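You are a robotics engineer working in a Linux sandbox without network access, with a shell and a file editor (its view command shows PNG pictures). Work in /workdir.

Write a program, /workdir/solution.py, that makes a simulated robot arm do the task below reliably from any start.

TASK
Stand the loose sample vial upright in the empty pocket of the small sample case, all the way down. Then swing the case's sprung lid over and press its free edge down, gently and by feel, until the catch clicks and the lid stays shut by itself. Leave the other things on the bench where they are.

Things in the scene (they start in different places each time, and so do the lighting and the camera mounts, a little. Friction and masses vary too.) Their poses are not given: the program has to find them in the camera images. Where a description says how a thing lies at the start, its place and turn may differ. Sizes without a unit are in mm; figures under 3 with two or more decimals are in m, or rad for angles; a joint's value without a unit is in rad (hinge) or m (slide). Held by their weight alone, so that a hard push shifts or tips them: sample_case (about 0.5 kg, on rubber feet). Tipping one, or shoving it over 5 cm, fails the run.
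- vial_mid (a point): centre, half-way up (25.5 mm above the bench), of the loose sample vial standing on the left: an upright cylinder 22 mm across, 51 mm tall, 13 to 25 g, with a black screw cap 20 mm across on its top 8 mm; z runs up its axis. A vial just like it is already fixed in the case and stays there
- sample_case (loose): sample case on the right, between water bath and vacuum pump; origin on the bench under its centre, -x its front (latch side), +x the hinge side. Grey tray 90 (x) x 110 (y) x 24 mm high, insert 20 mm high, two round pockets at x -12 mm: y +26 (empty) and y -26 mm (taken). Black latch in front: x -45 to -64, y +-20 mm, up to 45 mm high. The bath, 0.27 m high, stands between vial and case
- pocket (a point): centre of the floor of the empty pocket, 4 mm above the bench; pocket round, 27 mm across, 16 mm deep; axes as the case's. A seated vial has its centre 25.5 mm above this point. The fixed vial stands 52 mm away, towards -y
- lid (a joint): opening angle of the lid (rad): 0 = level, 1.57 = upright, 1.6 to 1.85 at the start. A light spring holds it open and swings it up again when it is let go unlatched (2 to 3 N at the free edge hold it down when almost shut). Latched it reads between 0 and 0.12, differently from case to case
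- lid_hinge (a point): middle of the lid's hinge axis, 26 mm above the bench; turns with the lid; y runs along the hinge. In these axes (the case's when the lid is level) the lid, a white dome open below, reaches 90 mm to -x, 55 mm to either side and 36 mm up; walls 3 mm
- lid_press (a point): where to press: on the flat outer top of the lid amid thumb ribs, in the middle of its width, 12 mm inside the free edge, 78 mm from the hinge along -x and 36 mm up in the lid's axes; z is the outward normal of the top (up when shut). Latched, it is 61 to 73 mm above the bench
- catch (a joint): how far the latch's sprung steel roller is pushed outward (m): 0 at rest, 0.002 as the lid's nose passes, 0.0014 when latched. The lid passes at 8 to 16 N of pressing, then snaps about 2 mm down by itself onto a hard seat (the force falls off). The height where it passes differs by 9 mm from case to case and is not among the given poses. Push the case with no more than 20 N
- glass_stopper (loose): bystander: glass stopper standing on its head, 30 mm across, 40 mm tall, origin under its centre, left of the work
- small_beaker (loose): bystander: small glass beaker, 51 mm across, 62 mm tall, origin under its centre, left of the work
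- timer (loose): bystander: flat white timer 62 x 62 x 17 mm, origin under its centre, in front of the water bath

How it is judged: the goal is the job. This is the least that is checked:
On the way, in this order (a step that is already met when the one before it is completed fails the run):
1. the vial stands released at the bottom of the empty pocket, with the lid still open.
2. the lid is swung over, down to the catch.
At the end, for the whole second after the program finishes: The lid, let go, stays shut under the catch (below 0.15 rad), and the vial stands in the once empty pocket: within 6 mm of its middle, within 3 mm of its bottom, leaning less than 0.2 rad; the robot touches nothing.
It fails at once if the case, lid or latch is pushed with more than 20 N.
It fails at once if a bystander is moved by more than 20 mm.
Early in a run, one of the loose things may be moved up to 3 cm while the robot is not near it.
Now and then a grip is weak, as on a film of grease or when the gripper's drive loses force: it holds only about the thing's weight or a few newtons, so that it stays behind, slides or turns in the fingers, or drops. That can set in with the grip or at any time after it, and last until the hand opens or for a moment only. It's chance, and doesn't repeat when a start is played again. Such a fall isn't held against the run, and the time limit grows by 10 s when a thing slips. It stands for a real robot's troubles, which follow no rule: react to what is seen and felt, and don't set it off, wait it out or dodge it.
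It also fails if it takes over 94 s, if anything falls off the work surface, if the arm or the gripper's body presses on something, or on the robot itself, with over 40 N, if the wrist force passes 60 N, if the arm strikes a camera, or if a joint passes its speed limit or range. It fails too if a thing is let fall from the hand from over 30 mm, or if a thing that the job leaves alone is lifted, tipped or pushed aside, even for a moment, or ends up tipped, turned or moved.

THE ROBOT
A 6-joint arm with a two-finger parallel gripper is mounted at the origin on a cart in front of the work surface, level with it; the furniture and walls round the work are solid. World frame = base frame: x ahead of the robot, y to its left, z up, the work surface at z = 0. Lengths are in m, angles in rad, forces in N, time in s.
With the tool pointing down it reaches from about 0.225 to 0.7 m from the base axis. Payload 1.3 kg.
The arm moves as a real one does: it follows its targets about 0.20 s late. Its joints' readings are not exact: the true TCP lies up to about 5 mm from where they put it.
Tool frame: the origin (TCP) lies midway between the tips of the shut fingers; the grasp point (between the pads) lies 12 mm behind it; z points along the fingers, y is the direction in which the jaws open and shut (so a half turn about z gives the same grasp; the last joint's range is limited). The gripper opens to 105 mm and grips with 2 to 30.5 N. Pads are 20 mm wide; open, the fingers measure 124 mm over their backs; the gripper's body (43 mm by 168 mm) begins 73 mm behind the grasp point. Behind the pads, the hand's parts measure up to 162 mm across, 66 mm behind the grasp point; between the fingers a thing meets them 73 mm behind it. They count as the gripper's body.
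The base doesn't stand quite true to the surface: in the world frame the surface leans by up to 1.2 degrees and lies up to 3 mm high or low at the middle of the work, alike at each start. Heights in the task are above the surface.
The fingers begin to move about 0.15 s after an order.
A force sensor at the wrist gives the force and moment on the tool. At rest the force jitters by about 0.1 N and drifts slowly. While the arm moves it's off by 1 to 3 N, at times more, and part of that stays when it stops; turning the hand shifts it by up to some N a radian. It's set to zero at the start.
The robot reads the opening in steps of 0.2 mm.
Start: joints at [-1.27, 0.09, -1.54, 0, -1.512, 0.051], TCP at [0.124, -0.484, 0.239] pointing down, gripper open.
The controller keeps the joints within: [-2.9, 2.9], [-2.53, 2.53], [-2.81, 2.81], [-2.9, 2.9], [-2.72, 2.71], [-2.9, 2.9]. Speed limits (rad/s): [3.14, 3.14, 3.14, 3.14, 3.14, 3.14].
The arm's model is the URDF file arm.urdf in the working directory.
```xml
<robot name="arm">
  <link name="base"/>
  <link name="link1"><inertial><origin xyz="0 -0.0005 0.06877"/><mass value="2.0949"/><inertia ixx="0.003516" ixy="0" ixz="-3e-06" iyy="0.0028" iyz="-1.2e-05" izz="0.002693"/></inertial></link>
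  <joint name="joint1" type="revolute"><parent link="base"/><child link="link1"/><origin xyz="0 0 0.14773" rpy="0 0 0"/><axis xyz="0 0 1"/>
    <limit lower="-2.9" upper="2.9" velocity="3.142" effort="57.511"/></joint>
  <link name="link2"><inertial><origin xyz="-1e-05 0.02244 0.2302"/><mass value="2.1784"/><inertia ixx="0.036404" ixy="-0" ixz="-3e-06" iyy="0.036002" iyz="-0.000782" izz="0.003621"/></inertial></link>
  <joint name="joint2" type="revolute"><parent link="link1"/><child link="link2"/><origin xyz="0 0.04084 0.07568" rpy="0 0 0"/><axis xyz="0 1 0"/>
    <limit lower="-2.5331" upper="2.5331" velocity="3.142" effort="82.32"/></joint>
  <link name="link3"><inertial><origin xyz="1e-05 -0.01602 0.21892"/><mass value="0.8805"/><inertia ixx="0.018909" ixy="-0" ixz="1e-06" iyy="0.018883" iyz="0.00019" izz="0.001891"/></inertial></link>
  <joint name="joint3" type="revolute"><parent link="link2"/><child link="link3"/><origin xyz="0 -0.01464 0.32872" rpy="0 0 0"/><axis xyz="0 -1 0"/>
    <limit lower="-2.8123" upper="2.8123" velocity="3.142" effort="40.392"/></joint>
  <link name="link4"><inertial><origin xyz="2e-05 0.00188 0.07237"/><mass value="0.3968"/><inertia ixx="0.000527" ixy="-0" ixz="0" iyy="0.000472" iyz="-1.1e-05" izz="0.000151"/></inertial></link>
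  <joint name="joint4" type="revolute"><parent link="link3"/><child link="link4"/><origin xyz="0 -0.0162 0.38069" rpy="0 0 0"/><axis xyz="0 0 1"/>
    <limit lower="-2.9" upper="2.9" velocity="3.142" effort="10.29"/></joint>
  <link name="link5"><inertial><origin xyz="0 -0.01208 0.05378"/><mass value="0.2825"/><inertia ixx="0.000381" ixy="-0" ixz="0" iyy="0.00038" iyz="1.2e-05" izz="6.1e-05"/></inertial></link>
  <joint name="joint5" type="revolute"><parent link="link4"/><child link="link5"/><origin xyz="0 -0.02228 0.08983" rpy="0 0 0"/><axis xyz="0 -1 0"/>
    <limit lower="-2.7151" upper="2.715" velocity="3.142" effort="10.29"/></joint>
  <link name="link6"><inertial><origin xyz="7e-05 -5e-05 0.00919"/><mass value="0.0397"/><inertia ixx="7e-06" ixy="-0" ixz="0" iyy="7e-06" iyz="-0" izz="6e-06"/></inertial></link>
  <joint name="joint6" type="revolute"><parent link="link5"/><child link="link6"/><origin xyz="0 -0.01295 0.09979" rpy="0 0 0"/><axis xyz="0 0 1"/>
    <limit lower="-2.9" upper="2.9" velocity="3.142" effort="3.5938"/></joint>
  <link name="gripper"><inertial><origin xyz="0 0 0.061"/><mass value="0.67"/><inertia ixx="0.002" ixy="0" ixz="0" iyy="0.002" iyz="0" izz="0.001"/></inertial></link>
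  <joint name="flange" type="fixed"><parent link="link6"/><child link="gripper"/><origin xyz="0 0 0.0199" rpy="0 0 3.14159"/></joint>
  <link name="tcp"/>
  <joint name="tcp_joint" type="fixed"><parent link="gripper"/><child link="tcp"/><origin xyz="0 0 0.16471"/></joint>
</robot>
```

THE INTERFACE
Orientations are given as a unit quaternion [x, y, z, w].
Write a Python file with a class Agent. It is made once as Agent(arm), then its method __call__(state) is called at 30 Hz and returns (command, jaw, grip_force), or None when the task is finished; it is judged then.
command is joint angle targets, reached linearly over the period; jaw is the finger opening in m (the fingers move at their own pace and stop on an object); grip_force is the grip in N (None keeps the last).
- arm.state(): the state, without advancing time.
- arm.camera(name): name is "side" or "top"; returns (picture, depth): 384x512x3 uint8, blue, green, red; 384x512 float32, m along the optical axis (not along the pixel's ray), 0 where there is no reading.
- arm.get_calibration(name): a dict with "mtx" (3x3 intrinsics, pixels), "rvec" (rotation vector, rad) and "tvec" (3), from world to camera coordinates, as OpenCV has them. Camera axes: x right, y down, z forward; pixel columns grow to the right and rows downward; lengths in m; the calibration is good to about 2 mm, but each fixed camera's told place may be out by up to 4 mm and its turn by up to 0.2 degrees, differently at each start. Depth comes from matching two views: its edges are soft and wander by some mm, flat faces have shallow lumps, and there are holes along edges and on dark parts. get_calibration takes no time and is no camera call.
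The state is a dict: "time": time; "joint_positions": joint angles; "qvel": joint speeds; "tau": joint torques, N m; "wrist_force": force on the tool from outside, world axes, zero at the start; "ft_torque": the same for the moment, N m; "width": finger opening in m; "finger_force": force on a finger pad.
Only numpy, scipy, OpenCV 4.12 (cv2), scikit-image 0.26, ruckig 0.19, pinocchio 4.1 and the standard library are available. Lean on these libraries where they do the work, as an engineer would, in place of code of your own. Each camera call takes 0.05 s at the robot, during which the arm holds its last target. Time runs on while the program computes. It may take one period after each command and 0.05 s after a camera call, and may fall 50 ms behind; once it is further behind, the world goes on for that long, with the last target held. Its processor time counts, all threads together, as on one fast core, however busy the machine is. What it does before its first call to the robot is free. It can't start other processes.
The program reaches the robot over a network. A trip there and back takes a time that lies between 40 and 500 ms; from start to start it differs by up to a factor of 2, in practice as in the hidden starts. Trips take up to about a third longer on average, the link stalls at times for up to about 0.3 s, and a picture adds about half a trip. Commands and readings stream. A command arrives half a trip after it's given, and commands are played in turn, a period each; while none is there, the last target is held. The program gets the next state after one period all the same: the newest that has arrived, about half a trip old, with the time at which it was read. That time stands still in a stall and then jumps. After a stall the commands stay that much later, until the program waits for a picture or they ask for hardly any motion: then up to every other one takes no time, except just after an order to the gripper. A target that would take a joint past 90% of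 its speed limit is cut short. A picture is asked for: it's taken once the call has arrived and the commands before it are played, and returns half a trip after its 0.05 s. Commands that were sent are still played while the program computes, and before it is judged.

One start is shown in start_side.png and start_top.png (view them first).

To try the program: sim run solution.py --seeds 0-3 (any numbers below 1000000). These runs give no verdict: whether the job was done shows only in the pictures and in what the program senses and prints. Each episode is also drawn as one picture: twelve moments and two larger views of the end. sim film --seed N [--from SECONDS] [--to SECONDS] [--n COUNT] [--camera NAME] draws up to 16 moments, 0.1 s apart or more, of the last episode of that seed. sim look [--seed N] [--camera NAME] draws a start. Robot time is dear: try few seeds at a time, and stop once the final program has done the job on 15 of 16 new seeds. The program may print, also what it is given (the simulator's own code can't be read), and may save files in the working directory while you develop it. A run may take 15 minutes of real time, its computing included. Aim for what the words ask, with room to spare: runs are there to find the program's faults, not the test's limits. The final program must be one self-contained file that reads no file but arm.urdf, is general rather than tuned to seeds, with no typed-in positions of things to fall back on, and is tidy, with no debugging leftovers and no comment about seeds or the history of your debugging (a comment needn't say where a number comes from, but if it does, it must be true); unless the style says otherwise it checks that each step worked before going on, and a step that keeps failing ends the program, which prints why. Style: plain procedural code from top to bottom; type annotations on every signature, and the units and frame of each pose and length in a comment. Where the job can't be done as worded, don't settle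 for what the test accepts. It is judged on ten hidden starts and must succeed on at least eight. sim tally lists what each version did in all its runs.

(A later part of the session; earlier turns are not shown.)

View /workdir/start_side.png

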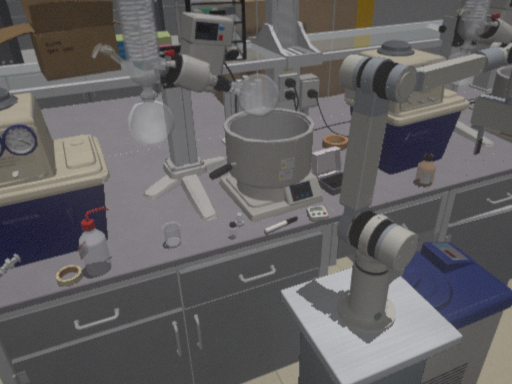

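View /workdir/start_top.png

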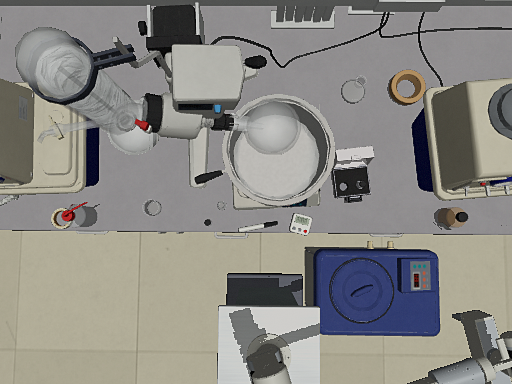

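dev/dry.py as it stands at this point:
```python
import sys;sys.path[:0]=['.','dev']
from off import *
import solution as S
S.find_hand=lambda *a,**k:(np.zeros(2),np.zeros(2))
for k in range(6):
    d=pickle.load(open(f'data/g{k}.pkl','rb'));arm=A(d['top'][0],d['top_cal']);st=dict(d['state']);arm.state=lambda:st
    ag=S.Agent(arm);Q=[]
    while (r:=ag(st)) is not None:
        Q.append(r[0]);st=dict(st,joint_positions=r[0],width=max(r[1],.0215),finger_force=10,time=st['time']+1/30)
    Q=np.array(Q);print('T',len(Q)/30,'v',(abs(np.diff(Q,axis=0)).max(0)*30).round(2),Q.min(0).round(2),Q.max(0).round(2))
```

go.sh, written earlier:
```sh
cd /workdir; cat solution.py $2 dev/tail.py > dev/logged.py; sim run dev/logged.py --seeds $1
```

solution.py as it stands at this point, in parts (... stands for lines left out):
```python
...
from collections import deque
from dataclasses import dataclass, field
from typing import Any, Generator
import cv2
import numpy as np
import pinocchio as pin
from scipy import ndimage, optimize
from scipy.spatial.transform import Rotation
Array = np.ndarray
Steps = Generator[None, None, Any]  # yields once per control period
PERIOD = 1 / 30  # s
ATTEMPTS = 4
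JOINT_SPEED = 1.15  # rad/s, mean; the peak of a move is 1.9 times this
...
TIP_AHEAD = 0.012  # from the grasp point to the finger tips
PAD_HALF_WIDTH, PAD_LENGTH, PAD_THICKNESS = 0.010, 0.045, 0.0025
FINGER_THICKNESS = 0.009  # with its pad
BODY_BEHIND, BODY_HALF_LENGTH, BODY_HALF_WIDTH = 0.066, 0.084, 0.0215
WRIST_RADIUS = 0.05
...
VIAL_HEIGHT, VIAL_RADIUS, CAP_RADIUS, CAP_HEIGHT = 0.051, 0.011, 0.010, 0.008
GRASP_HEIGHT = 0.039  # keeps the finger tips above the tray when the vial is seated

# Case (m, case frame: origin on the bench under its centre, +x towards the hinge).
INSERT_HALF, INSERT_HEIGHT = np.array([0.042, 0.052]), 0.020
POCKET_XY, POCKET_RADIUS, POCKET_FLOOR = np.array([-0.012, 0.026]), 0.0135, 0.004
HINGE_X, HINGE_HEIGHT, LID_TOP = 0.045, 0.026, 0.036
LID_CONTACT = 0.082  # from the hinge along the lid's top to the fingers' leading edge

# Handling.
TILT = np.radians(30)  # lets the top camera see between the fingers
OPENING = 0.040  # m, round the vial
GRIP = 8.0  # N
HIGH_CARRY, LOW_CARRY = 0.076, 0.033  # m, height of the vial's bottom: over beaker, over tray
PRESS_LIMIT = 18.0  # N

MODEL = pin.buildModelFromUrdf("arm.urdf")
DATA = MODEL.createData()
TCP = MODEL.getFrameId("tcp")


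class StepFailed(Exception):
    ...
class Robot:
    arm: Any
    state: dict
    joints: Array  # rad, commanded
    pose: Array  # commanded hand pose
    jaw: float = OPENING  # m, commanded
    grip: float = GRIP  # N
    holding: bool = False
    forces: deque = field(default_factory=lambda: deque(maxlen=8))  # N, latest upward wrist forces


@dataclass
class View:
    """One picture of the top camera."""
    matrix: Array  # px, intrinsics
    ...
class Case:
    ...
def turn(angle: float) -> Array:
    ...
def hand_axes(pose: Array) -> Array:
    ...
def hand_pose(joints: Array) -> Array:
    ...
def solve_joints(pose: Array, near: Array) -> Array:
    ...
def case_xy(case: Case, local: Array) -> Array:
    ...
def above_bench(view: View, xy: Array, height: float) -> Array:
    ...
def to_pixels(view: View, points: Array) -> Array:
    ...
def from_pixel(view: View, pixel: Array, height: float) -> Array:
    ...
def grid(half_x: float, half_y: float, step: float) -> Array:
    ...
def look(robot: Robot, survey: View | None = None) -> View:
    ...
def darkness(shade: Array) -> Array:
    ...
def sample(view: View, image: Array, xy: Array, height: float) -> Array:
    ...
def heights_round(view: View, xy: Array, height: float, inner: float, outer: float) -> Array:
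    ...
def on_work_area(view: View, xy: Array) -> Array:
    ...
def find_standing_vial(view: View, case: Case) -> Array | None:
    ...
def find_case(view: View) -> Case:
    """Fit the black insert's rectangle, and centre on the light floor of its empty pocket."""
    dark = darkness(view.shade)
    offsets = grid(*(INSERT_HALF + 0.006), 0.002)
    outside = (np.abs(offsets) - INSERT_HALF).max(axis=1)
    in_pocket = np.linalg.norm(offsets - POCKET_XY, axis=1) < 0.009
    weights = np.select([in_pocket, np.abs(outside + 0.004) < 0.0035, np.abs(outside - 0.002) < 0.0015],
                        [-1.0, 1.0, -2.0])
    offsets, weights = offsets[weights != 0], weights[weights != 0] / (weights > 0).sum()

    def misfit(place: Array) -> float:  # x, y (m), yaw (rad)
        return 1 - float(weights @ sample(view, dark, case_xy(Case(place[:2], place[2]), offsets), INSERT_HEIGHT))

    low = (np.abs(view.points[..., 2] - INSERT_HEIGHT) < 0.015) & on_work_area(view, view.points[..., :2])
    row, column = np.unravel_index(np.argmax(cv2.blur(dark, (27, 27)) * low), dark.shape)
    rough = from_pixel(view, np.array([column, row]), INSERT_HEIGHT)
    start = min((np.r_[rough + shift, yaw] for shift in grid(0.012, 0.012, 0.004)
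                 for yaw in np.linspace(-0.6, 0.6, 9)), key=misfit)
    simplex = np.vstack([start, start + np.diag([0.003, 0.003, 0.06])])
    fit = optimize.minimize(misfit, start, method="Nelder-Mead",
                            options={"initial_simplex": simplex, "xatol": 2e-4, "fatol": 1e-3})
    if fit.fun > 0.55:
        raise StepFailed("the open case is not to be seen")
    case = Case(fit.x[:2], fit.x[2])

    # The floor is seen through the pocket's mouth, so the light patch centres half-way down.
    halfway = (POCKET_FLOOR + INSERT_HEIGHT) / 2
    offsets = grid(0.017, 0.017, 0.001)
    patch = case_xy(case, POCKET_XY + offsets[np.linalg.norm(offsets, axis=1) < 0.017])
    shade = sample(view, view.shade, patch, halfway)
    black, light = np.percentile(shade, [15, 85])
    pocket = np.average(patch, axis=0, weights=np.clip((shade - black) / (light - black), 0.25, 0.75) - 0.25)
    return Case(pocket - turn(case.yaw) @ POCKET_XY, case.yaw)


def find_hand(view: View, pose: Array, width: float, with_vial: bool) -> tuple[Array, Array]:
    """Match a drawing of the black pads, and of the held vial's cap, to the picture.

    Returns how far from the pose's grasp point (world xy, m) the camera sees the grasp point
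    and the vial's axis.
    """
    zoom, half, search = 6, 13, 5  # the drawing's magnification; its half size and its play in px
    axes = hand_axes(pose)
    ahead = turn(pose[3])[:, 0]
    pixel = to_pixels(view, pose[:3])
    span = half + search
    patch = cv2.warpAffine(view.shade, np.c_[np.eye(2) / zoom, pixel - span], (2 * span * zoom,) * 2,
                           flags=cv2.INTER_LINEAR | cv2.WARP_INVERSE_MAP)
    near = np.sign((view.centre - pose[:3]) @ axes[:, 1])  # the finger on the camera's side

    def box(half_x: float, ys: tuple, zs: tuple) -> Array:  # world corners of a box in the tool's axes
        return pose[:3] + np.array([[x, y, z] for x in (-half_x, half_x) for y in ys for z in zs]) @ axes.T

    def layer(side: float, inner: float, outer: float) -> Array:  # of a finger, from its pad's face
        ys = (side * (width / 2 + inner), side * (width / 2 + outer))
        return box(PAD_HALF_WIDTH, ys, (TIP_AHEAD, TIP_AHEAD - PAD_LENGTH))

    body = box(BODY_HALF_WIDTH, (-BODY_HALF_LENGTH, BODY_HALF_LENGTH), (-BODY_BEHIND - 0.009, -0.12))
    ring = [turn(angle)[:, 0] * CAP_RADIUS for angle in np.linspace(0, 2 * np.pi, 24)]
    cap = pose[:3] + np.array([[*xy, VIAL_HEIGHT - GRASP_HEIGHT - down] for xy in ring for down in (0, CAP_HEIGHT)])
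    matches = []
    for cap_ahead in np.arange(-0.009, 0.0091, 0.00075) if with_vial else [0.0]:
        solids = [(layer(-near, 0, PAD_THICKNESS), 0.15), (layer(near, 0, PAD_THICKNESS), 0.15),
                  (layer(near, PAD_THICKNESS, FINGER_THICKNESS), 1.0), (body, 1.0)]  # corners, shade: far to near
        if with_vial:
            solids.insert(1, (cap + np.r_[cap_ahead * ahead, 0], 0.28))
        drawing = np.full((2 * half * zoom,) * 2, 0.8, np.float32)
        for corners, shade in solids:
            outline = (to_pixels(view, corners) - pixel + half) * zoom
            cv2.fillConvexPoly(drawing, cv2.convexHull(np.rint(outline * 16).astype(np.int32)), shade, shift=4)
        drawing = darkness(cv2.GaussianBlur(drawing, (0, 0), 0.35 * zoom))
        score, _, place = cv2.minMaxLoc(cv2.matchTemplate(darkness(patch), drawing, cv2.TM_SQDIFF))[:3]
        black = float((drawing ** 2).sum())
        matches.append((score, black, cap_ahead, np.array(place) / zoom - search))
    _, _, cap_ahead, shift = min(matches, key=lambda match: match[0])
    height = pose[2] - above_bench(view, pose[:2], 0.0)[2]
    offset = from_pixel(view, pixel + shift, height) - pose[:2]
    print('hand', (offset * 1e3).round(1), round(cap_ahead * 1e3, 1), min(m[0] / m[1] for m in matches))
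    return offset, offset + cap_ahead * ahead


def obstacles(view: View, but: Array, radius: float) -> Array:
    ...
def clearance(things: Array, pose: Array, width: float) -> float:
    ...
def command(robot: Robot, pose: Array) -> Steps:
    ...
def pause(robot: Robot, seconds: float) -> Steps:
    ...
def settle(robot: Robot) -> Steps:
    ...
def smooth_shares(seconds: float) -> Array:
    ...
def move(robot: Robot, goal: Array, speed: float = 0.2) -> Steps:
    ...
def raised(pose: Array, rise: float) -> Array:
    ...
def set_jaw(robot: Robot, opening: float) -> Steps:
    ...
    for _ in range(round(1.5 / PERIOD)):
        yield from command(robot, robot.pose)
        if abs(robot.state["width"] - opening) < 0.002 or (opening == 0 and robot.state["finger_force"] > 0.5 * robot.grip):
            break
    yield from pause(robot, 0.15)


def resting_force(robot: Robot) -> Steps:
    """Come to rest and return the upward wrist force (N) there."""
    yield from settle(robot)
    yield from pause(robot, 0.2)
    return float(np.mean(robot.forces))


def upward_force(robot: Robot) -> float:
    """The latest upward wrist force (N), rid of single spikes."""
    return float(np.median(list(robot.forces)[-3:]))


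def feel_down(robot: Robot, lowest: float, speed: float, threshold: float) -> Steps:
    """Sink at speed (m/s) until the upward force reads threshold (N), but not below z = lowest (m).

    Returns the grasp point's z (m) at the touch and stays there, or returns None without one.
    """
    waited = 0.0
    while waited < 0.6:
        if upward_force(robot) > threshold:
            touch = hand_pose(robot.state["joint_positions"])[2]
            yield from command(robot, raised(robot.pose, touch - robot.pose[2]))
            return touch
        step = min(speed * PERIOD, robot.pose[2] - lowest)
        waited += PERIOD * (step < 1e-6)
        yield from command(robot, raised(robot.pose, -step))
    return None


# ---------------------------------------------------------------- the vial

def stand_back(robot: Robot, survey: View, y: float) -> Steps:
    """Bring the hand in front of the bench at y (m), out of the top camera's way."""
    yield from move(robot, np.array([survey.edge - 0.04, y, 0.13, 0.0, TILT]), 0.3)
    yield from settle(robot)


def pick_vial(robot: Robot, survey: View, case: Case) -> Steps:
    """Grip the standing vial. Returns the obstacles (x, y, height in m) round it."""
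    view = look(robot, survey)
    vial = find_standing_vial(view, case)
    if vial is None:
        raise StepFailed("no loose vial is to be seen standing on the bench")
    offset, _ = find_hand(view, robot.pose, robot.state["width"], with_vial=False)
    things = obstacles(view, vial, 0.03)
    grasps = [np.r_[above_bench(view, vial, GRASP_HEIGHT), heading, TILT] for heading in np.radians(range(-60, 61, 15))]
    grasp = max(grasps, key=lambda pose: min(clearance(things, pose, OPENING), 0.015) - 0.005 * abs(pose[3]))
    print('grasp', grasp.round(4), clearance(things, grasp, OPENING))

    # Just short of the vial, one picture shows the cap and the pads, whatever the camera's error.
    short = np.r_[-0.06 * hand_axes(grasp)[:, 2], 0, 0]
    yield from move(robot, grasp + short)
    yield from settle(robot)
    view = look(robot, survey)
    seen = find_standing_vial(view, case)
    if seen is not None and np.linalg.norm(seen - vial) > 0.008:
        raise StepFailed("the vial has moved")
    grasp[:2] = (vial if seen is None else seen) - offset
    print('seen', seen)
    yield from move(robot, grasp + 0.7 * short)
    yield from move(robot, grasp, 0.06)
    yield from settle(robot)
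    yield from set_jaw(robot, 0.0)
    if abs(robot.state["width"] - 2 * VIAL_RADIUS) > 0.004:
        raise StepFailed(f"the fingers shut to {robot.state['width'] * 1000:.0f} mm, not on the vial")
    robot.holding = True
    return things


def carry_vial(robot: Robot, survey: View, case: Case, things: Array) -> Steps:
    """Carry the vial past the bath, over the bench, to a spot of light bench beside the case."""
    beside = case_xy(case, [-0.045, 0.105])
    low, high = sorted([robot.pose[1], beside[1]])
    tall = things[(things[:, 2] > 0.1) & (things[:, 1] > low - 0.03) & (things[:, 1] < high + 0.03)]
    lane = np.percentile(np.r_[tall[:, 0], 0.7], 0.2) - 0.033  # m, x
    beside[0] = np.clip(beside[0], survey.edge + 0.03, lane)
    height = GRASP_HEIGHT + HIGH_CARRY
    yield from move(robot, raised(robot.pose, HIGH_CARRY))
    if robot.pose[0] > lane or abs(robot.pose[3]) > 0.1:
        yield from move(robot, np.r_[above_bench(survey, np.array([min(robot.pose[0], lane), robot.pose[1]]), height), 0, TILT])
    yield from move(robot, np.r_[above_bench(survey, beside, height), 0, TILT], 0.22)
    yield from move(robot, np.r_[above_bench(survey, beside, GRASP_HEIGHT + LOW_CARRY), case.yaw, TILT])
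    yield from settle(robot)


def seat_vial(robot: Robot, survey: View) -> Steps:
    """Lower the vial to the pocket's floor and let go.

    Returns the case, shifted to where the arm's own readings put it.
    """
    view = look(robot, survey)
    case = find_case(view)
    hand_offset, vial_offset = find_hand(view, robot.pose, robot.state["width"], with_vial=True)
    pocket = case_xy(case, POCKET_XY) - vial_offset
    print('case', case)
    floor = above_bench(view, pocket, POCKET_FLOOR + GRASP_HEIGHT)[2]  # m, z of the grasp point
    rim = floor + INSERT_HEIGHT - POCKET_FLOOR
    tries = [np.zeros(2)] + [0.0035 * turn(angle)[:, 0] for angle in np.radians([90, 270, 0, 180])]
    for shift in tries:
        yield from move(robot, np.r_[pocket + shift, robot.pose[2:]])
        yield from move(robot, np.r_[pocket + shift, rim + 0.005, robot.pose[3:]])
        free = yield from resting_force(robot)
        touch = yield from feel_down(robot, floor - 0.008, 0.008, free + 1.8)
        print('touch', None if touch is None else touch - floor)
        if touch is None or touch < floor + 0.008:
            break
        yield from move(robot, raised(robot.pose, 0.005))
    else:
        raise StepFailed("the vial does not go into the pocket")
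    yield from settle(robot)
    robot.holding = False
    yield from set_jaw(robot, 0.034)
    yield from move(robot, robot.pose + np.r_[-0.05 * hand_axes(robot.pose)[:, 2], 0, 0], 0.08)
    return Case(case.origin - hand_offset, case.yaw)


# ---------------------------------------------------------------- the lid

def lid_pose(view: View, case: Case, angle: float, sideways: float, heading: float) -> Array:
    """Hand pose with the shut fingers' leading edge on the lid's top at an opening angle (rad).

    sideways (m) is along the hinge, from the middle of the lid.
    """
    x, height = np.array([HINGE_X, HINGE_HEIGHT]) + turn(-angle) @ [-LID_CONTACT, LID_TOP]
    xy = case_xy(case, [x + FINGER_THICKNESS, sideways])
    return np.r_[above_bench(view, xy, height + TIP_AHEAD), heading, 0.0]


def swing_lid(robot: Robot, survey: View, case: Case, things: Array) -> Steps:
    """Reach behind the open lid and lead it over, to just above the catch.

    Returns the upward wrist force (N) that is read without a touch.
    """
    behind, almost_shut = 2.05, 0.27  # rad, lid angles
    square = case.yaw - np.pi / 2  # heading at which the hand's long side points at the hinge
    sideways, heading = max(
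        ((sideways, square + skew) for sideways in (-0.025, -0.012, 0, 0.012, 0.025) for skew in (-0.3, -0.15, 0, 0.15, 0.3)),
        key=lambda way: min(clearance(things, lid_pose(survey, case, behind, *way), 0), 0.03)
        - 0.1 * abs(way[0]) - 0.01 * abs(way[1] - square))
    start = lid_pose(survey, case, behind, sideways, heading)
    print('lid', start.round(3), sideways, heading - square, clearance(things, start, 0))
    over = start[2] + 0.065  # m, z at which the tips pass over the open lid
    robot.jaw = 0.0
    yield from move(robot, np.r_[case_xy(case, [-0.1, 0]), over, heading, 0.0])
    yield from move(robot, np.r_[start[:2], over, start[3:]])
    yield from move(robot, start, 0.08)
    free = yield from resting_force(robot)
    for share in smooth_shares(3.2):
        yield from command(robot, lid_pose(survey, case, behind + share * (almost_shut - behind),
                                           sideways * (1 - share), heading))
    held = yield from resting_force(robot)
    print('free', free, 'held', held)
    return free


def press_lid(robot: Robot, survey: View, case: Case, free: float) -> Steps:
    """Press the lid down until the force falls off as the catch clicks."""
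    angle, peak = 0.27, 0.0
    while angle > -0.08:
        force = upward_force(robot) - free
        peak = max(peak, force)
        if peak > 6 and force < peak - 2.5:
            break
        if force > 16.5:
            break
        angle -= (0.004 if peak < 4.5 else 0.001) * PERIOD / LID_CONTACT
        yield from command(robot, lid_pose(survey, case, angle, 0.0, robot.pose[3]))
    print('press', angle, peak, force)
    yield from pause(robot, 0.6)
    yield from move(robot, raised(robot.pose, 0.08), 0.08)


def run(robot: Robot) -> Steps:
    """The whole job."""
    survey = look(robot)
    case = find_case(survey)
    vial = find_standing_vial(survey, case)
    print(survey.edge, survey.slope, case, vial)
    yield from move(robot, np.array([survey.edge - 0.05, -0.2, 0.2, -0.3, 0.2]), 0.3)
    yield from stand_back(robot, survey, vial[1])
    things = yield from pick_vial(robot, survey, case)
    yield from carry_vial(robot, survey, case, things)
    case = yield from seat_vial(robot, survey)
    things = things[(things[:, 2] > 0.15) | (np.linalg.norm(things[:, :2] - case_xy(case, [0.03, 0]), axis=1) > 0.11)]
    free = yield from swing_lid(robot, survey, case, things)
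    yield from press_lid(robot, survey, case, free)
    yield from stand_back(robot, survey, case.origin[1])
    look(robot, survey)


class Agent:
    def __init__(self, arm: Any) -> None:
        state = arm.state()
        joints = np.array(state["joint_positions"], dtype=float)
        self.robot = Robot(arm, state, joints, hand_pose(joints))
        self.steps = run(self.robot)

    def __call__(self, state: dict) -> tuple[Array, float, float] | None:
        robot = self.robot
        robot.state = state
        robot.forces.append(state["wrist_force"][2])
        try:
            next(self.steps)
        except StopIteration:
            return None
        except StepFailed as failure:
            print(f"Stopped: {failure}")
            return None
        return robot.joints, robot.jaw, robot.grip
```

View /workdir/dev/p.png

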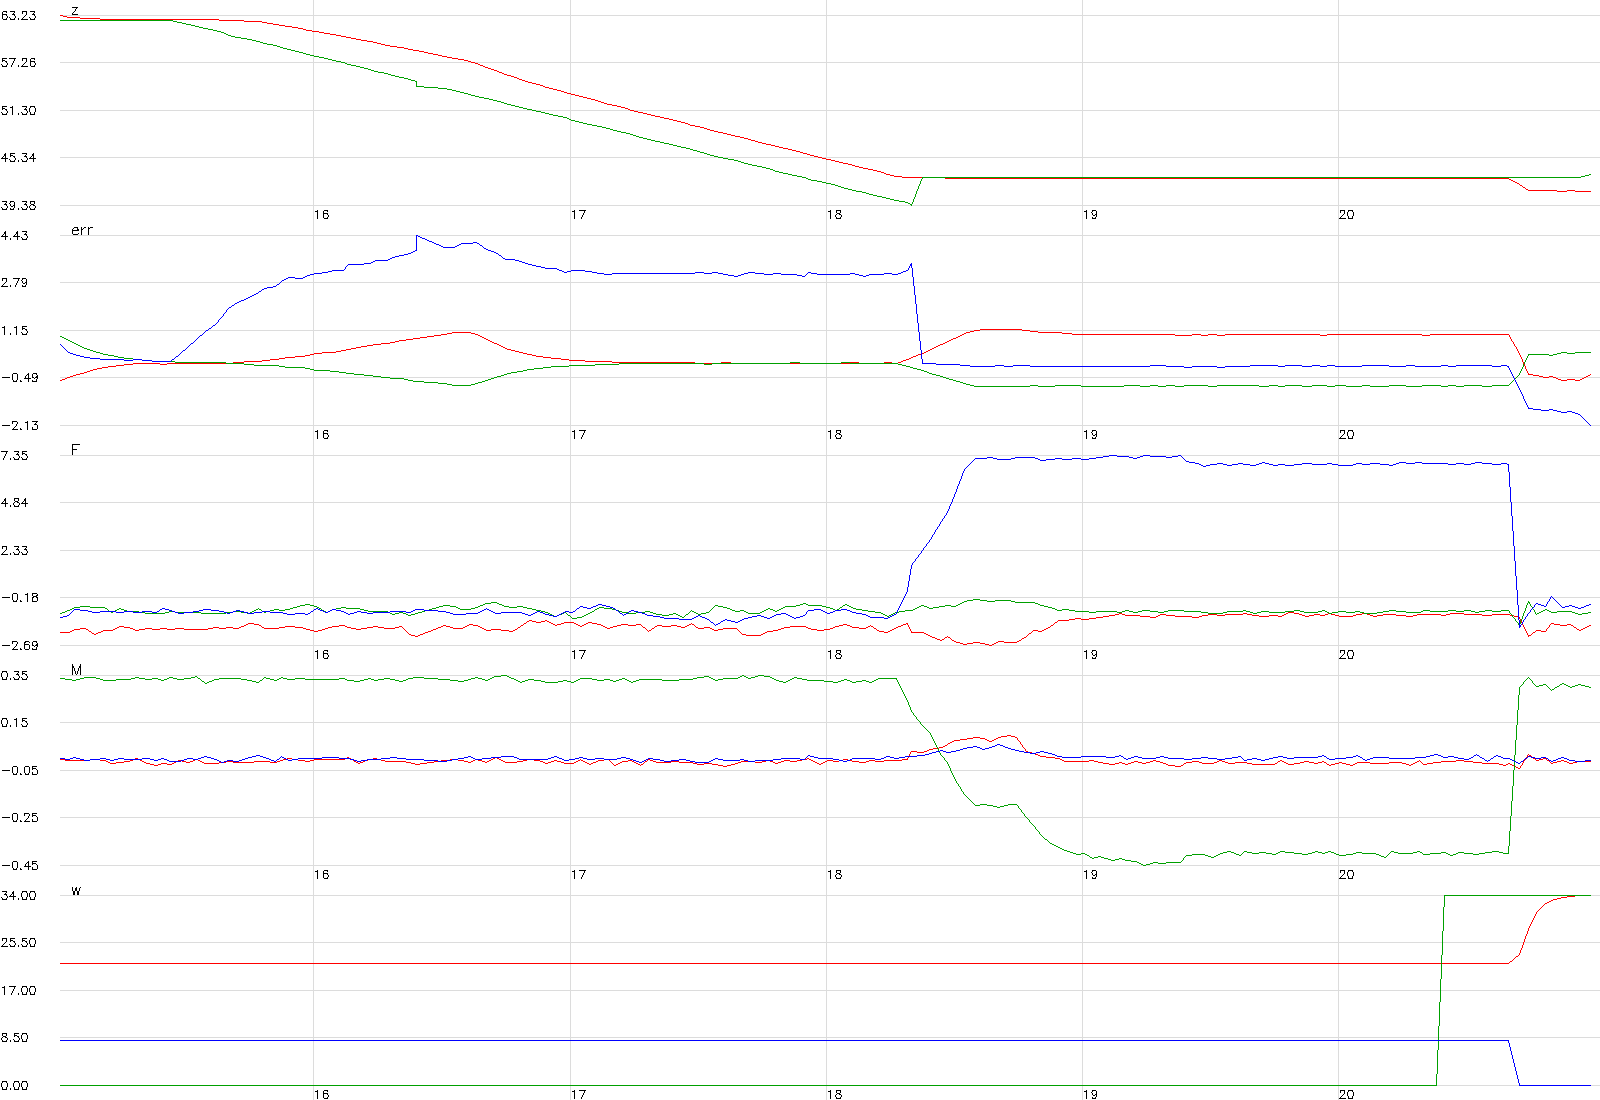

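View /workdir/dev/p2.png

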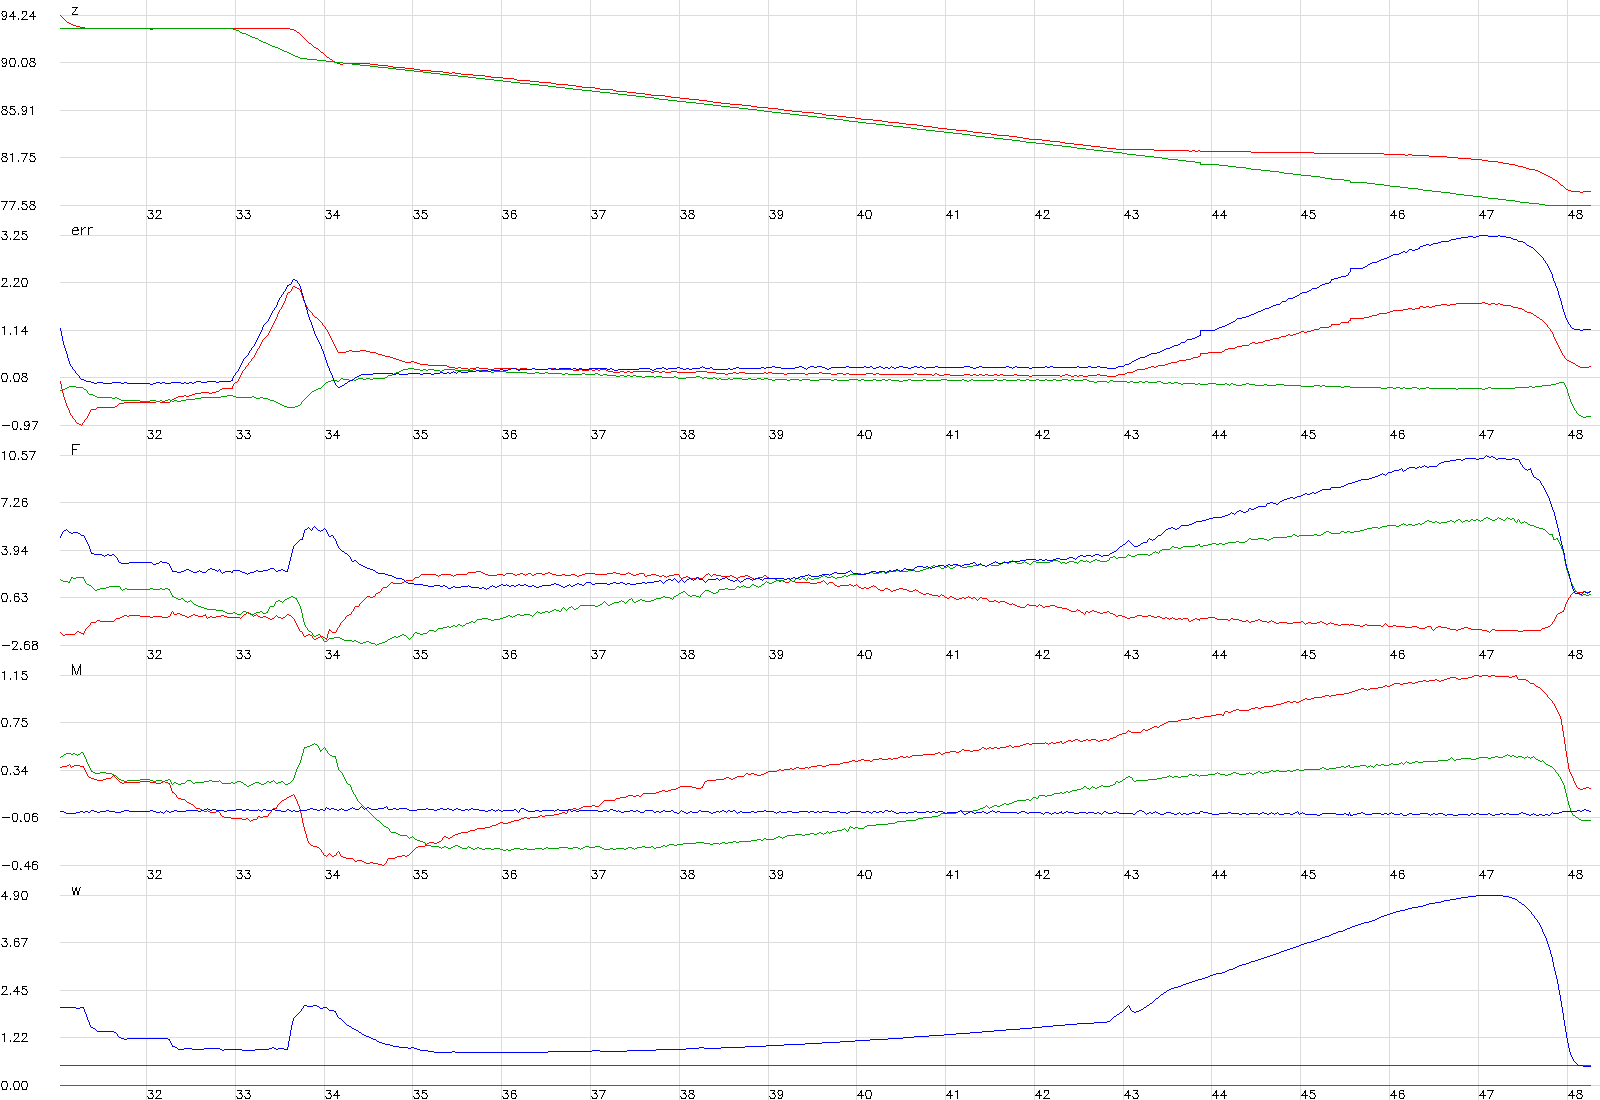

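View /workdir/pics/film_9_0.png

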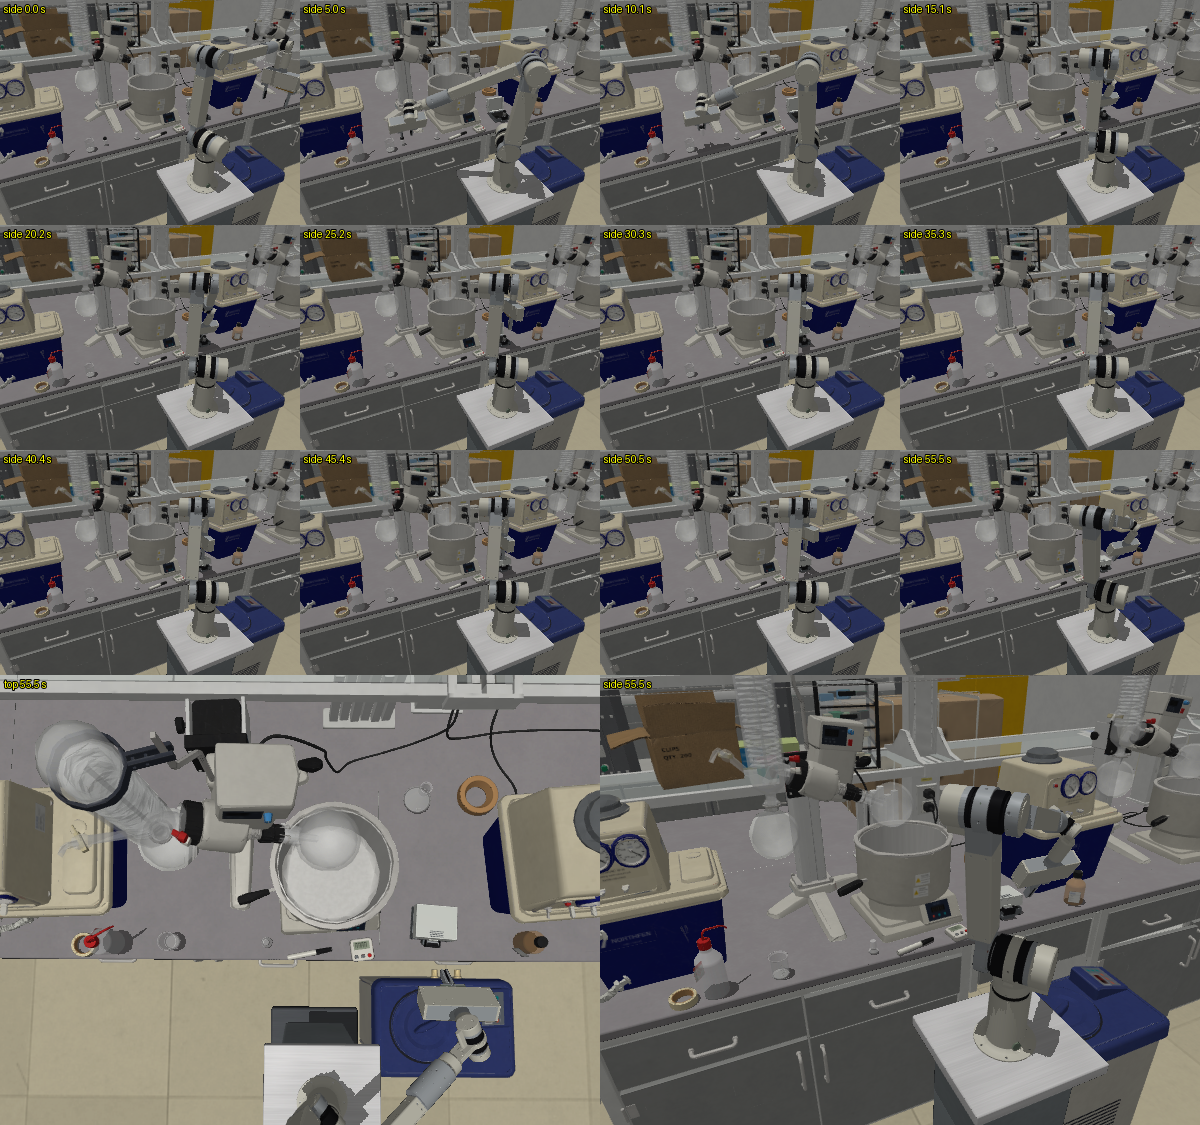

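```bash
cd /workdir; python3 - <<'E'
s=open('solution.py').read()
def rep(a,b,n=1):
    global s
    assert s.count(a)>=1,a
    s=s.replace(a,b)
def between(a,b,new):
    global s
    i=s.index(a);j=s.index(b,i);s=s[:i]+new+s[j:]
rep("LID_CONTACT = 0.082  # from the hinge along the lid's top to the fingers' leading edge\n",
"""LID_BEHIND, LID_ALMOST_SHUT = 2.05, 0.25  # rad, lid angles: beyond wide open; just above any catch
LID_CONTACT = (0.080, 0.086)  # from the hinge along the lid's top to the fingers' leading edge, at those angles
""")
rep("GRIP = 8.0","GRIP = 6.0")
rep("HIGH_CARRY, LOW_CARRY = 0.076, 0.033  # m, height of the vial's bottom: over beaker, over tray\nPRESS_LIMIT = 18.0  # N",
"""# Heights (m) of the vial's bottom that clear the beaker and the tray even if it sags in the fingers.
HIGH_CARRY, LOW_CARRY = 0.088, 0.050
TOUCH = 2.0  # N, taken as a touch
PRESS_LIMIT = 17.8  # N, on the lid""")
rep("""    forces: deque = field(default_factory=lambda: deque(maxlen=8))  # N, latest upward wrist forces""",
"""    fresh: bool = True  # False while the link stalls and the state is an old one
    forces: deque = field(default_factory=lambda: deque(maxlen=8))  # N, world axes, latest wrist forces""")
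rep('''"""Fit the black insert's rectangle, and centre on the light floor of its empty pocket."""''','''"""Fit the black insert's rectangle."""''')
between("    in_pocket = np","    offsets, weights =","    weights = np.select([np.abs(outside + 0.004) < 0.0035, np.abs(outside - 0.002) < 0.0015], [1.0, -2.0])\n")
between("    case = Case(fit.x[:2], fit.x[2])","    halfway =",'''    print('misfit', round(fit.fun, 2))
    return Case(fit.x[:2], fit.x[2])


def find_pocket(view: View, case: Case) -> Array:
    """xy (m) of the empty pocket. Its light floor, seen through its mouth, centres half-way down."""
''')
between("    pocket = np.average(patch","def find_hand",'''    return np.average(patch, axis=0, weights=np.clip((shade - black) / (light - black), 0.25, 0.75) - 0.25)


def vial_is_seated(view: View, case: Case) -> bool:
    """Whether a black cap hides the pocket's floor where that of a seated vial would."""
    pocket, top = case_xy(case, POCKET_XY), POCKET_FLOOR + VIAL_HEIGHT
    black = sample(view, darkness(view.shade), pocket + grid(0.005, 0.005, 0.001), top).mean()
    heights = heights_round(view, pocket, top, 0, 0.012)
    print('seated', black, len(heights), heights.max(initial=0), (find_pocket(view, case) - pocket) * 1e3)
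    return black > 0.75


def lid_is_shut(view: View, case: Case) -> bool:
    """Whether the white lid covers the insert, at about the height of a latched lid."""
    top = HINGE_HEIGHT + LID_TOP
    black = sample(view, darkness(view.shade), case_xy(case, grid(0.025, 0.04, 0.005)), top).mean()
    heights = heights_round(view, case_xy(case, [-0.01, 0.0]), top, 0, 0.02)
    print('shut', black, len(heights), np.median(heights))
    return black < 0.1 and len(heights) > 0 and abs(np.median(heights) - top - 0.004) < 0.014


''')
between("def resting_force","# ---------------------------------------------------------------- the vial",'''def resting_force(robot: Robot) -> Steps:
    """Come to rest and return the wrist force (N, world axes) that is read there."""
    yield from settle(robot)
    yield from pause(robot, 0.2)
    return np.mean(robot.forces, axis=0)


def felt_force(robot: Robot, resting: Array) -> Array:
    """The wrist force (N, world axes) less its resting value, rid of single spikes."""
    return np.median(list(robot.forces)[-3:], axis=0) - resting


def feel_down(robot: Robot, slow_from: float, lowest: float) -> Steps:
    """Sink until something is touched: slowly from z = slow_from, and not below z = lowest (m).

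    Returns the grasp point's z (m) at the touch, with the load taken off again, or else `lowest`.
    """
    resting = yield from resting_force(robot)
    waited = 0.0
    while waited < 0.6:
        if felt_force(robot, resting)[2] > TOUCH:
            touch = hand_pose(robot.state["joint_positions"])[2]
            yield from command(robot, raised(robot.pose, touch + 0.001 - robot.pose[2]))
            yield from pause(robot, 0.3)
            return touch
        speed = 0.012 if robot.pose[2] > slow_from else 0.007  # m/s
        step = min(speed * PERIOD, robot.pose[2] - lowest) * robot.fresh
        waited += PERIOD * (robot.pose[2] - lowest < 1e-6)
        yield from command(robot, raised(robot.pose, -step))
    return lowest


''')
between("def stand_back","class Agent",'''def stand_back(robot: Robot, survey: View, y: float) -> Steps:
    """Bring the hand in front of the bench at y (m), out of the top camera's way, and look."""
    front = survey.edge - 0.04
    if abs(y - robot.pose[1]) > 0.15 and robot.pose[0] > front + 0.01:
        yield from move(robot, np.r_[front, robot.pose[1:]])
    yield from move(robot, np.array([front, y, 0.13, 0.0, TILT]), 0.3)
    yield from settle(robot)
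    return look(robot, survey)


def backed_off(pose: Array, distance: float) -> Array:
    """The hand pose drawn back along the fingers by distance (m)."""
    return pose - np.r_[distance * hand_axes(pose)[:, 2], 0, 0]


def grip(robot: Robot) -> Steps:
    """Shut the fingers and check that they hold the vial's body."""
    yield from settle(robot)
    yield from set_jaw(robot, 0.0)
    if abs(robot.state["width"] - 2 * VIAL_RADIUS) > 0.004:
        raise StepFailed(f"the fingers shut to {robot.state['width'] * 1000:.0f} mm, not on the vial")
    robot.holding = True


def let_go(robot: Robot) -> Steps:
    """Open the fingers a little and draw the hand back, clear of the low things on the bench."""
    robot.holding = False
    yield from set_jaw(robot, RELEASE_OPENING)
    if robot.pose[2] < 0.1:
        yield from move(robot, raised(robot.pose, 0.105 - robot.pose[2]), 0.1)


def pick_vial(robot: Robot, view: View, case: Case, vial: Array) -> Steps:
    """Grip the vial that stands at xy `vial` (m) in a view that also shows the waiting hand."""
    offset, _ = find_hand(view, robot.pose, robot.state["width"], with_vial=False)
    things = obstacles(view, vial, 0.03)
    grasp = max((np.r_[above_bench(view, vial, GRASP_HEIGHT), heading, TILT] for heading in np.radians(range(-60, 61, 15))),
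                key=lambda pose: min(clearance(things, pose, OPENING), 0.015) - 0.005 * abs(pose[3]))
    print('grasp', grasp.round(4), clearance(things, grasp, OPENING))
    grasp[:2] -= offset
    yield from move(robot, backed_off(grasp, 0.06))
    yield from settle(robot)
    seen = find_standing_vial(look(robot, view), case)  # None if the hand now hides it
    if seen is not None and np.linalg.norm(seen - vial) > 0.003:
        raise StepFailed("the vial has moved")
    yield from move(robot, backed_off(grasp, 0.045))
    yield from move(robot, grasp, 0.06)
    yield from grip(robot)


def carry_vial(robot: Robot, view: View, case: Case, things: Array) -> Steps:
    """Carry the vial over the bench, in front of the bath, to a light spot beside the case."""
    beside = case_xy(case, [-0.045, 0.105])
    low, high = sorted([robot.pose[1], beside[1]])
    tall = things[(things[:, 2] > 0.1) & (things[:, 1] > low - 0.03) & (things[:, 1] < high + 0.03)]
    lane = np.percentile(np.r_[tall[:, 0], 0.7], 0.2) - 0.033  # m, x
    beside[0] = np.clip(beside[0], view.edge + 0.03, lane)
    yield from move(robot, raised(robot.pose, HIGH_CARRY))
    if robot.pose[0] > lane or abs(robot.pose[3]) > 0.1:
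        in_lane = np.array([min(robot.pose[0], lane), robot.pose[1]])
        yield from move(robot, np.r_[above_bench(view, in_lane, GRASP_HEIGHT + HIGH_CARRY), 0, TILT])
    yield from move(robot, np.r_[above_bench(view, beside, GRASP_HEIGHT + HIGH_CARRY), 0, TILT], 0.22)
    yield from move(robot, np.r_[above_bench(view, beside, GRASP_HEIGHT + LOW_CARRY), case.yaw, TILT])
    yield from settle(robot)


def seat_vial(robot: Robot, survey: View, search: bool) -> Steps:
    """Lower the vial to the pocket's floor; with `search`, feel round the pocket's mouth for it.

    A vial that stops too high is stood on the bench again, for a new grip.
    Returns how far (world xy, m) from its commanded place the camera sees the hand near the case.
    """
    beside = robot.pose
    view = look(robot, survey)
    case = find_case(view)
    hand_offset, vial_offset = find_hand(view, beside, robot.state["width"], with_vial=True)
    pocket = find_pocket(view, case) - vial_offset
    print('case', case, (find_pocket(view, case) - case_xy(case, POCKET_XY)) * 1e3)
    floor = above_bench(view, pocket, POCKET_FLOOR + GRASP_HEIGHT)[2]  # m, z of the grasp point
    mouth = floor + INSERT_HEIGHT - POCKET_FLOOR
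    shifts = [np.zeros(2)] + search * [0.0035 * turn(angle)[:, 0] for angle in np.radians([90, 270, 0, 180])]
    for shift in shifts:
        yield from move(robot, np.r_[pocket + shift, robot.pose[2], case.yaw, TILT])
        touch = yield from feel_down(robot, mouth + 0.003, floor - 0.007)
        print('touch', touch - floor)
        if touch < (floor + mouth) / 2:
            return hand_offset
        yield from move(robot, raised(robot.pose, 0.004))
    yield from move(robot, raised(robot.pose, beside[2] - robot.pose[2]))
    yield from move(robot, beside)
    standing = beside[2] - LOW_CARRY
    yield from feel_down(robot, standing, standing - 0.007)
    raise StepFailed("the vial stopped above the pocket's floor")


def stow_vial(robot: Robot, survey: View) -> Steps:
    """Get the vial into the pocket.

    Returns the last view, the case in it, and the hand's offset (world xy, m) in such views.
    """
    case = find_case(survey)
    vial = find_standing_vial(survey, case)
    if vial is None:
        raise StepFailed("no loose vial is to be seen")
    yield from move(robot, np.array([survey.edge - 0.05, -0.2, 0.2, -0.3, 0.2]), 0.3)
    hand_offset, search = np.zeros(2), False
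    for _ in range(ATTEMPTS):
        robot.jaw = OPENING
        view = yield from stand_back(robot, survey, vial[1])
        case = find_case(view)
        vial = find_standing_vial(view, case)
        if vial is None:
            raise StepFailed("no loose vial is to be seen")
        try:
            yield from pick_vial(robot, view, case, vial)
            yield from carry_vial(robot, view, case, obstacles(view, vial, 0.03))
            search, searching = True, search
            hand_offset = yield from seat_vial(robot, survey, searching)
        except StepFailed as failure:
            print(f"Retrying: {failure}")
        yield from let_go(robot)
        if np.linalg.norm(robot.pose[:2] - case.origin) < 0.15:
            view = yield from face_case(robot, survey, case)
            case = find_case(view)
            if vial_is_seated(view, case):
                return view, case, hand_offset
        vial = robot.pose[:2]
    raise StepFailed("the vial could not be put into the pocket")


# ---------------------------------------------------------------- the lid

def face_case(robot: Robot, survey: View, case: Case) -> Steps:
    """Bring the hand, upright and edge-on, in front of the case, higher than the open lid, and look."""
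    yield from move(robot, np.r_[above_bench(survey, case_xy(case, [-0.15, 0.0]), OVER_LID), case.yaw - np.pi / 2, 0.0])
    yield from settle(robot)
    return look(robot, survey)


def on_lid(angle: float) -> Array:
    """Where the fingers' leading edge touches the lid at an angle (rad): case x and height (m) from the hinge."""
    return turn(-angle) @ [-np.interp(-angle, [-LID_BEHIND, -LID_ALMOST_SHUT], LID_CONTACT), LID_TOP]


def lid_pose(view: View, case: Case, angle: float, sideways: float, heading: float) -> Array:
    """Hand pose with the shut fingers on the lid at an angle (rad), sideways (m, case y) of its middle."""
    x, height = on_lid(angle) + [HINGE_X, HINGE_HEIGHT]
    xy = case_xy(case, [x + FINGER_THICKNESS, sideways])
    return np.r_[above_bench(view, xy, height + TIP_AHEAD), heading, 0.0]


def swing_lid(robot: Robot, view: View, case: Case) -> Steps:
    """Reach behind the open lid and lead it over, to just above the catch.

    Returns the wrist force (N, world axes) that is read without a touch.
    """
    things = obstacles(view, case_xy(case, [0.03, 0.0]), 0.1)
    square = case.yaw - np.pi / 2
    ways = [(sideways, square + skew) for sideways in np.linspace(-0.025, 0.025, 5) for skew in np.linspace(-0.3, 0.3, 5)]
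    sideways, heading = max(ways, key=lambda way: min(clearance(things, lid_pose(view, case, LID_BEHIND, *way), 0), 0.03)
                            - 0.1 * abs(way[0]) - 0.01 * abs(way[1] - square))
    start = lid_pose(view, case, LID_BEHIND, sideways, heading)
    print('lid', start.round(3), sideways, heading - square, clearance(things, start, 0))
    robot.jaw = 0.0
    yield from move(robot, np.r_[above_bench(view, start[:2], OVER_LID), start[3:]])
    yield from move(robot, start, 0.08)
    resting = yield from resting_force(robot)
    for share in smooth_shares(3.2):
        angle = LID_BEHIND + share * (LID_ALMOST_SHUT - LID_BEHIND)
        yield from command(robot, lid_pose(view, case, angle, sideways * (1 - share), heading))
        if np.linalg.norm(felt_force(robot, resting)) > 12:
            raise StepFailed("the lid does not swing freely")
    yield from pause(robot, 0.3)
    return resting


def press_lid(robot: Robot, view: View, case: Case, resting: Array) -> Steps:
    """Press the lid down, giving way sideways, until the force falls off as the catch clicks."""
    angle, peak = LID_ALMOST_SHUT, 0.0  # rad; N
    give = np.zeros(5)  # m, the pose's shift in x and y
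    while angle > -0.2:
        force = felt_force(robot, resting)
        back, up = on_lid(max(angle, 0.06))
        closing = force[2] - force[:2] @ turn(case.yaw)[:, 0] * up / back  # N: upright force of the same moment
        peak = max(peak, closing)
        if peak > 6.0 and closing < peak - 2.5:
            print('click', angle, peak, force, give)
            return
        if np.linalg.norm(force) > PRESS_LIMIT:
            raise StepFailed(f"no click was felt up to {PRESS_LIMIT} N")
        if robot.fresh:
            speed = np.interp(closing, [4.0, 6.0, 12.0, 15.0], [0.004, 0.0018, 0.0014, 0.0007])  # m/s
            angle += speed * PERIOD / back
            give[:2] += 0.0003 * force[:2] * PERIOD
        yield from command(robot, lid_pose(view, case, angle, 0.0, robot.pose[3]) + give)
    raise StepFailed("the catch was not felt")


def shut_lid(robot: Robot, view: View, case: Case, hand_offset: Array) -> Steps:
    """Swing the lid over and latch it; hand_offset (world xy, m) is where the camera sees the hand."""
    for _ in range(ATTEMPTS):
        reached = Case(case.origin - hand_offset, case.yaw)  # in the arm's own readings
        try:
            resting = yield from swing_lid(robot, view, reached)
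            yield from press_lid(robot, view, reached, resting)
            yield from pause(robot, 0.2)
        except StepFailed as failure:
            print(f"Letting go of the lid: {failure}")
            yield from command(robot, raised(robot.pose, 0.003))
        yield from move(robot, np.r_[above_bench(view, robot.pose[:2], OVER_LID), robot.pose[3:]], 0.08)
        view = yield from face_case(robot, view, case)
        if lid_is_shut(view, case):
            return
        case = find_case(view)
    raise StepFailed("the lid does not stay shut")


# ---------------------------------------------------------------- the job

def run(robot: Robot) -> Steps:
    """The whole job."""
    survey = look(robot)
    view, case, hand_offset = yield from stow_vial(robot, survey)
    yield from shut_lid(robot, view, case, hand_offset)
    print("Done: the vial stands in the pocket and the lid is latched.")


''')
rep("GRIP = 6.0","RELEASE_OPENING = 0.034  # m, keeps the finger clear of the fixed vial\nOVER_LID = 0.155  # m, height of the grasp point at which the tips pass over the open lid\nGRIP = 6.0")
rep('''        robot.state = state
        robot.forces.append(state["wrist_force"][2])''','''        robot.fresh, robot.state = state["time"] > robot.state["time"], state
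        robot.forces.append(state["wrist_force"])''')
open('solution.py','w').write(s)
E
python3 dev/dry.py 2>&1 | head -30; bash dev/go.sh 1-4
```

```text
misfit 0.13
misfit 0.13
grasp [0.4435 0.3324 0.0407 0.     0.5236] 0.029791425360482023
misfit 0.13
case Case(origin=array([ 0.48569862, -0.30290361]), yaw=np.float64(-0.07174676520774262)) [-0.61539373  1.44076499]
touch -0.006999999999999999
misfit 0.13
seated 0.58193946 41 0.021099497563785742 [-0.61539373  1.44076499]
misfit 0.13
grasp [0.4435 0.3324 0.0407 0.     0.5236] 0.029791425360482023
misfit 0.13
case Case(origin=array([ 0.48569862, -0.30290361]), yaw=np.float64(-0.07174676520774262)) [-0.61539373  1.44076499]
touch -0.006999999999999999
misfit 0.13
seated 0.58193946 41 0.021099497563785742 [-0.61539373  1.44076499]
misfit 0.13
grasp [0.4435 0.3324 0.0407 0.     0.5236] 0.029791425360482023
misfit 0.13
case Case(origin=array([ 0.48569862, -0.30290361]), yaw=np.float64(-0.07174676520774262)) [-0.61539373  1.44076499]
touch -0.006999999999999999
misfit 0.13
seated 0.58193946 41 0.021099497563785742 [-0.61539373  1.44076499]
misfit 0.13
grasp [0.4435 0.3324 0.0407 0.     0.5236] 0.029791425360482023
misfit 0.13
case Case(origin=array([ 0.48569862, -0.30290361]), yaw=np.float64(-0.07174676520774262)) [-0.61539373  1.44076499]
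touch -0.006999999999999999
misfit 0.13
seated 0.58193946 41 0.021099497563785742 [-0.61539373  1.44076499]
Stopped: the vial could not be put into the pocket
seed 1: ran (48.09 s, 0.72 s of it while the program computed)
  peaks (forces smoothed over 0.04 s; joint_speed as a share of its limit): {'wrist_N': 10.04, 'joint_speed': 0.59}
  printed:
    misfit 0.16
    misfit 0.16
    hand [-1.7  8. ] 0.0 0.5741578481085009
    grasp [0.4757 0.1669 0.0396 0.     0.5236] 0.012816179323219079
    misfit 0.16
    hand [-1.9  1.1] 0.0 0.1546227518881076
    case Case(origin=array([ 0.52669045, -0.34573873]), yaw=np.float64(0.20384948384452456)) [-1.56561003  3.20414168]
    touch 0.01749336472398718
    Retrying: the vial stopped above the pocket's floor
    misfit 0.17
    seated 0.86635685 49 0.021389831725757345 [-1.82294898  3.18401454]
    lid [ 0.646 -0.32   0.088 -1.366  0.   ] 0.0 0.0 0.04477437585423308
    click 0.010366718190214851 9.840153237409137 [-0.19585778 -0.16751075  7.16961108] [-0.00125307  0.00047622  0.          0.          0.        ]
    shut 0.0 124 0.0635915964952253
    Done: the vial stands in the pocket and the lid is latched.
    log 4
seed 2: ran (45.8 s, 0.82 s of it while the program computed)
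  peaks (forces smoothed over 0.04 s; joint_speed as a share of its limit): {'wrist_N': 9.59, 'joint_speed': 0.65}
  printed:
    misfit 0.09
    misfit 0.18
    hand [-0.3  7.2] 0.0 0.7663773141248192
    grasp [0.4407 0.2678 0.0408 1.0472 0.5236] 0.01646173227436437
    misfit 0.19
    hand [ 3.9 -1.7] 3.8 0.11544702234649272
    case Case(origin=array([ 0.52611339, -0.28912224]), yaw=np.float64(-0.06508881333138197)) [-1.79170333 -1.51446086]
    touch 0.0007972920394610367
    misfit 0.18
    seated 0.999707 46 0.05198953264371782 [-2.28581895  2.90493225]
    lid [ 0.645 -0.296  0.088 -1.64   0.   ] 0.0 0.0 0.06569382921849608
    click 0.03529619094771909 9.029913863942602 [-0.29818075  0.02604577  5.93432736] [-0.00172894  0.0007864   0.          0.          0.        ]
    shut 0.0 124 0.06699036204702893
    Done: the vial stands in the pocket and the lid is latched.
    log 3
seed 3: ran (41.51 s, 0.78 s of it while the program computed)
  peaks (forces smoothed over 0.04 s; joint_speed as a share of its limit): {'wrist_N': 10.44, 'joint_speed': 0.61}
  printed:
    misfit 0.15
    misfit 0.15
    hand [ 1. -0.] 0.0 0.4382661676022826
    grasp [0.4125 0.1914 0.0401 0.     0.5236] 0.03824620532581067
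    misfit 0.15
    hand [-1.1 -7.4] 2.3 0.5481876461180953
    case Case(origin=array([ 0.49896933, -0.30011698]), yaw=np.float64(0.092110447907712)) [-1.07626612  1.84325249]
    touch -6.843134439167564e-06
    misfit 0.15
    seated 1.0 37 0.05445367612360342 [-2.24530142  4.90332796]
    lid [ 0.622 -0.281  0.09  -1.479  0.   ] 0.0 0.0 0.060868328690062874
    click 0.0007082533322095005 9.928836328207764 [ 0.10547507 -0.58116638  7.27317907] [-0.00431755  0.00030623  0.          0.          0.        ]
    shut 0.0 124 0.06729841732447737
    Done: the vial stands in the pocket and the lid is latched.
    log 1
seed 4: ran (43.98 s, 0.95 s of it while the program computed)
  peaks (forces smoothed over 0.04 s; joint_speed as a share of its limit): {'wrist_N': 10.96, 'joint_speed': 0.61}
  printed:
    misfit 0.19
    misfit 0.18
    hand [-3.5  5.2] 0.0 0.7028960757809231
    grasp [0.4074 0.1901 0.0404 0.     0.5236] 0.0447478708904348
    misfit 0.19
    hand [-5.4 -1.2] 0.0 0.3366160769827868
    case Case(origin=array([ 0.53009305, -0.34275549]), yaw=np.float64(-0.0556762070248876)) [-0.6156051   2.66426027]
    touch 0.0007097863779471636
    misfit 0.19
    seated 1.0 48 0.04437597494072223 [-1.25738875  5.35038879]
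    lid [ 0.659 -0.336  0.089 -1.626  0.   ] 0.012500000000000004 0.0 0.03142557535157908
    click -0.011623559503678344 10.027775220640704 [-0.41546911  0.47785165  7.23738254] [-0.00253986  0.00201334  0.          0.          0.        ]
    shut 0.0 124 0.0640176489719395
    Done: the vial stands in the pocket and the lid is latched.
    log 2
seed 1 drawn, picture: /workdir/pics/film_13_1.png
seed 2 drawn, picture: /workdir/pics/film_13_2.png
seed 3 drawn, picture: /workdir/pics/film_13_3.png
seed 4 drawn, picture: /workdir/pics/film_13_4.png
4 run
```

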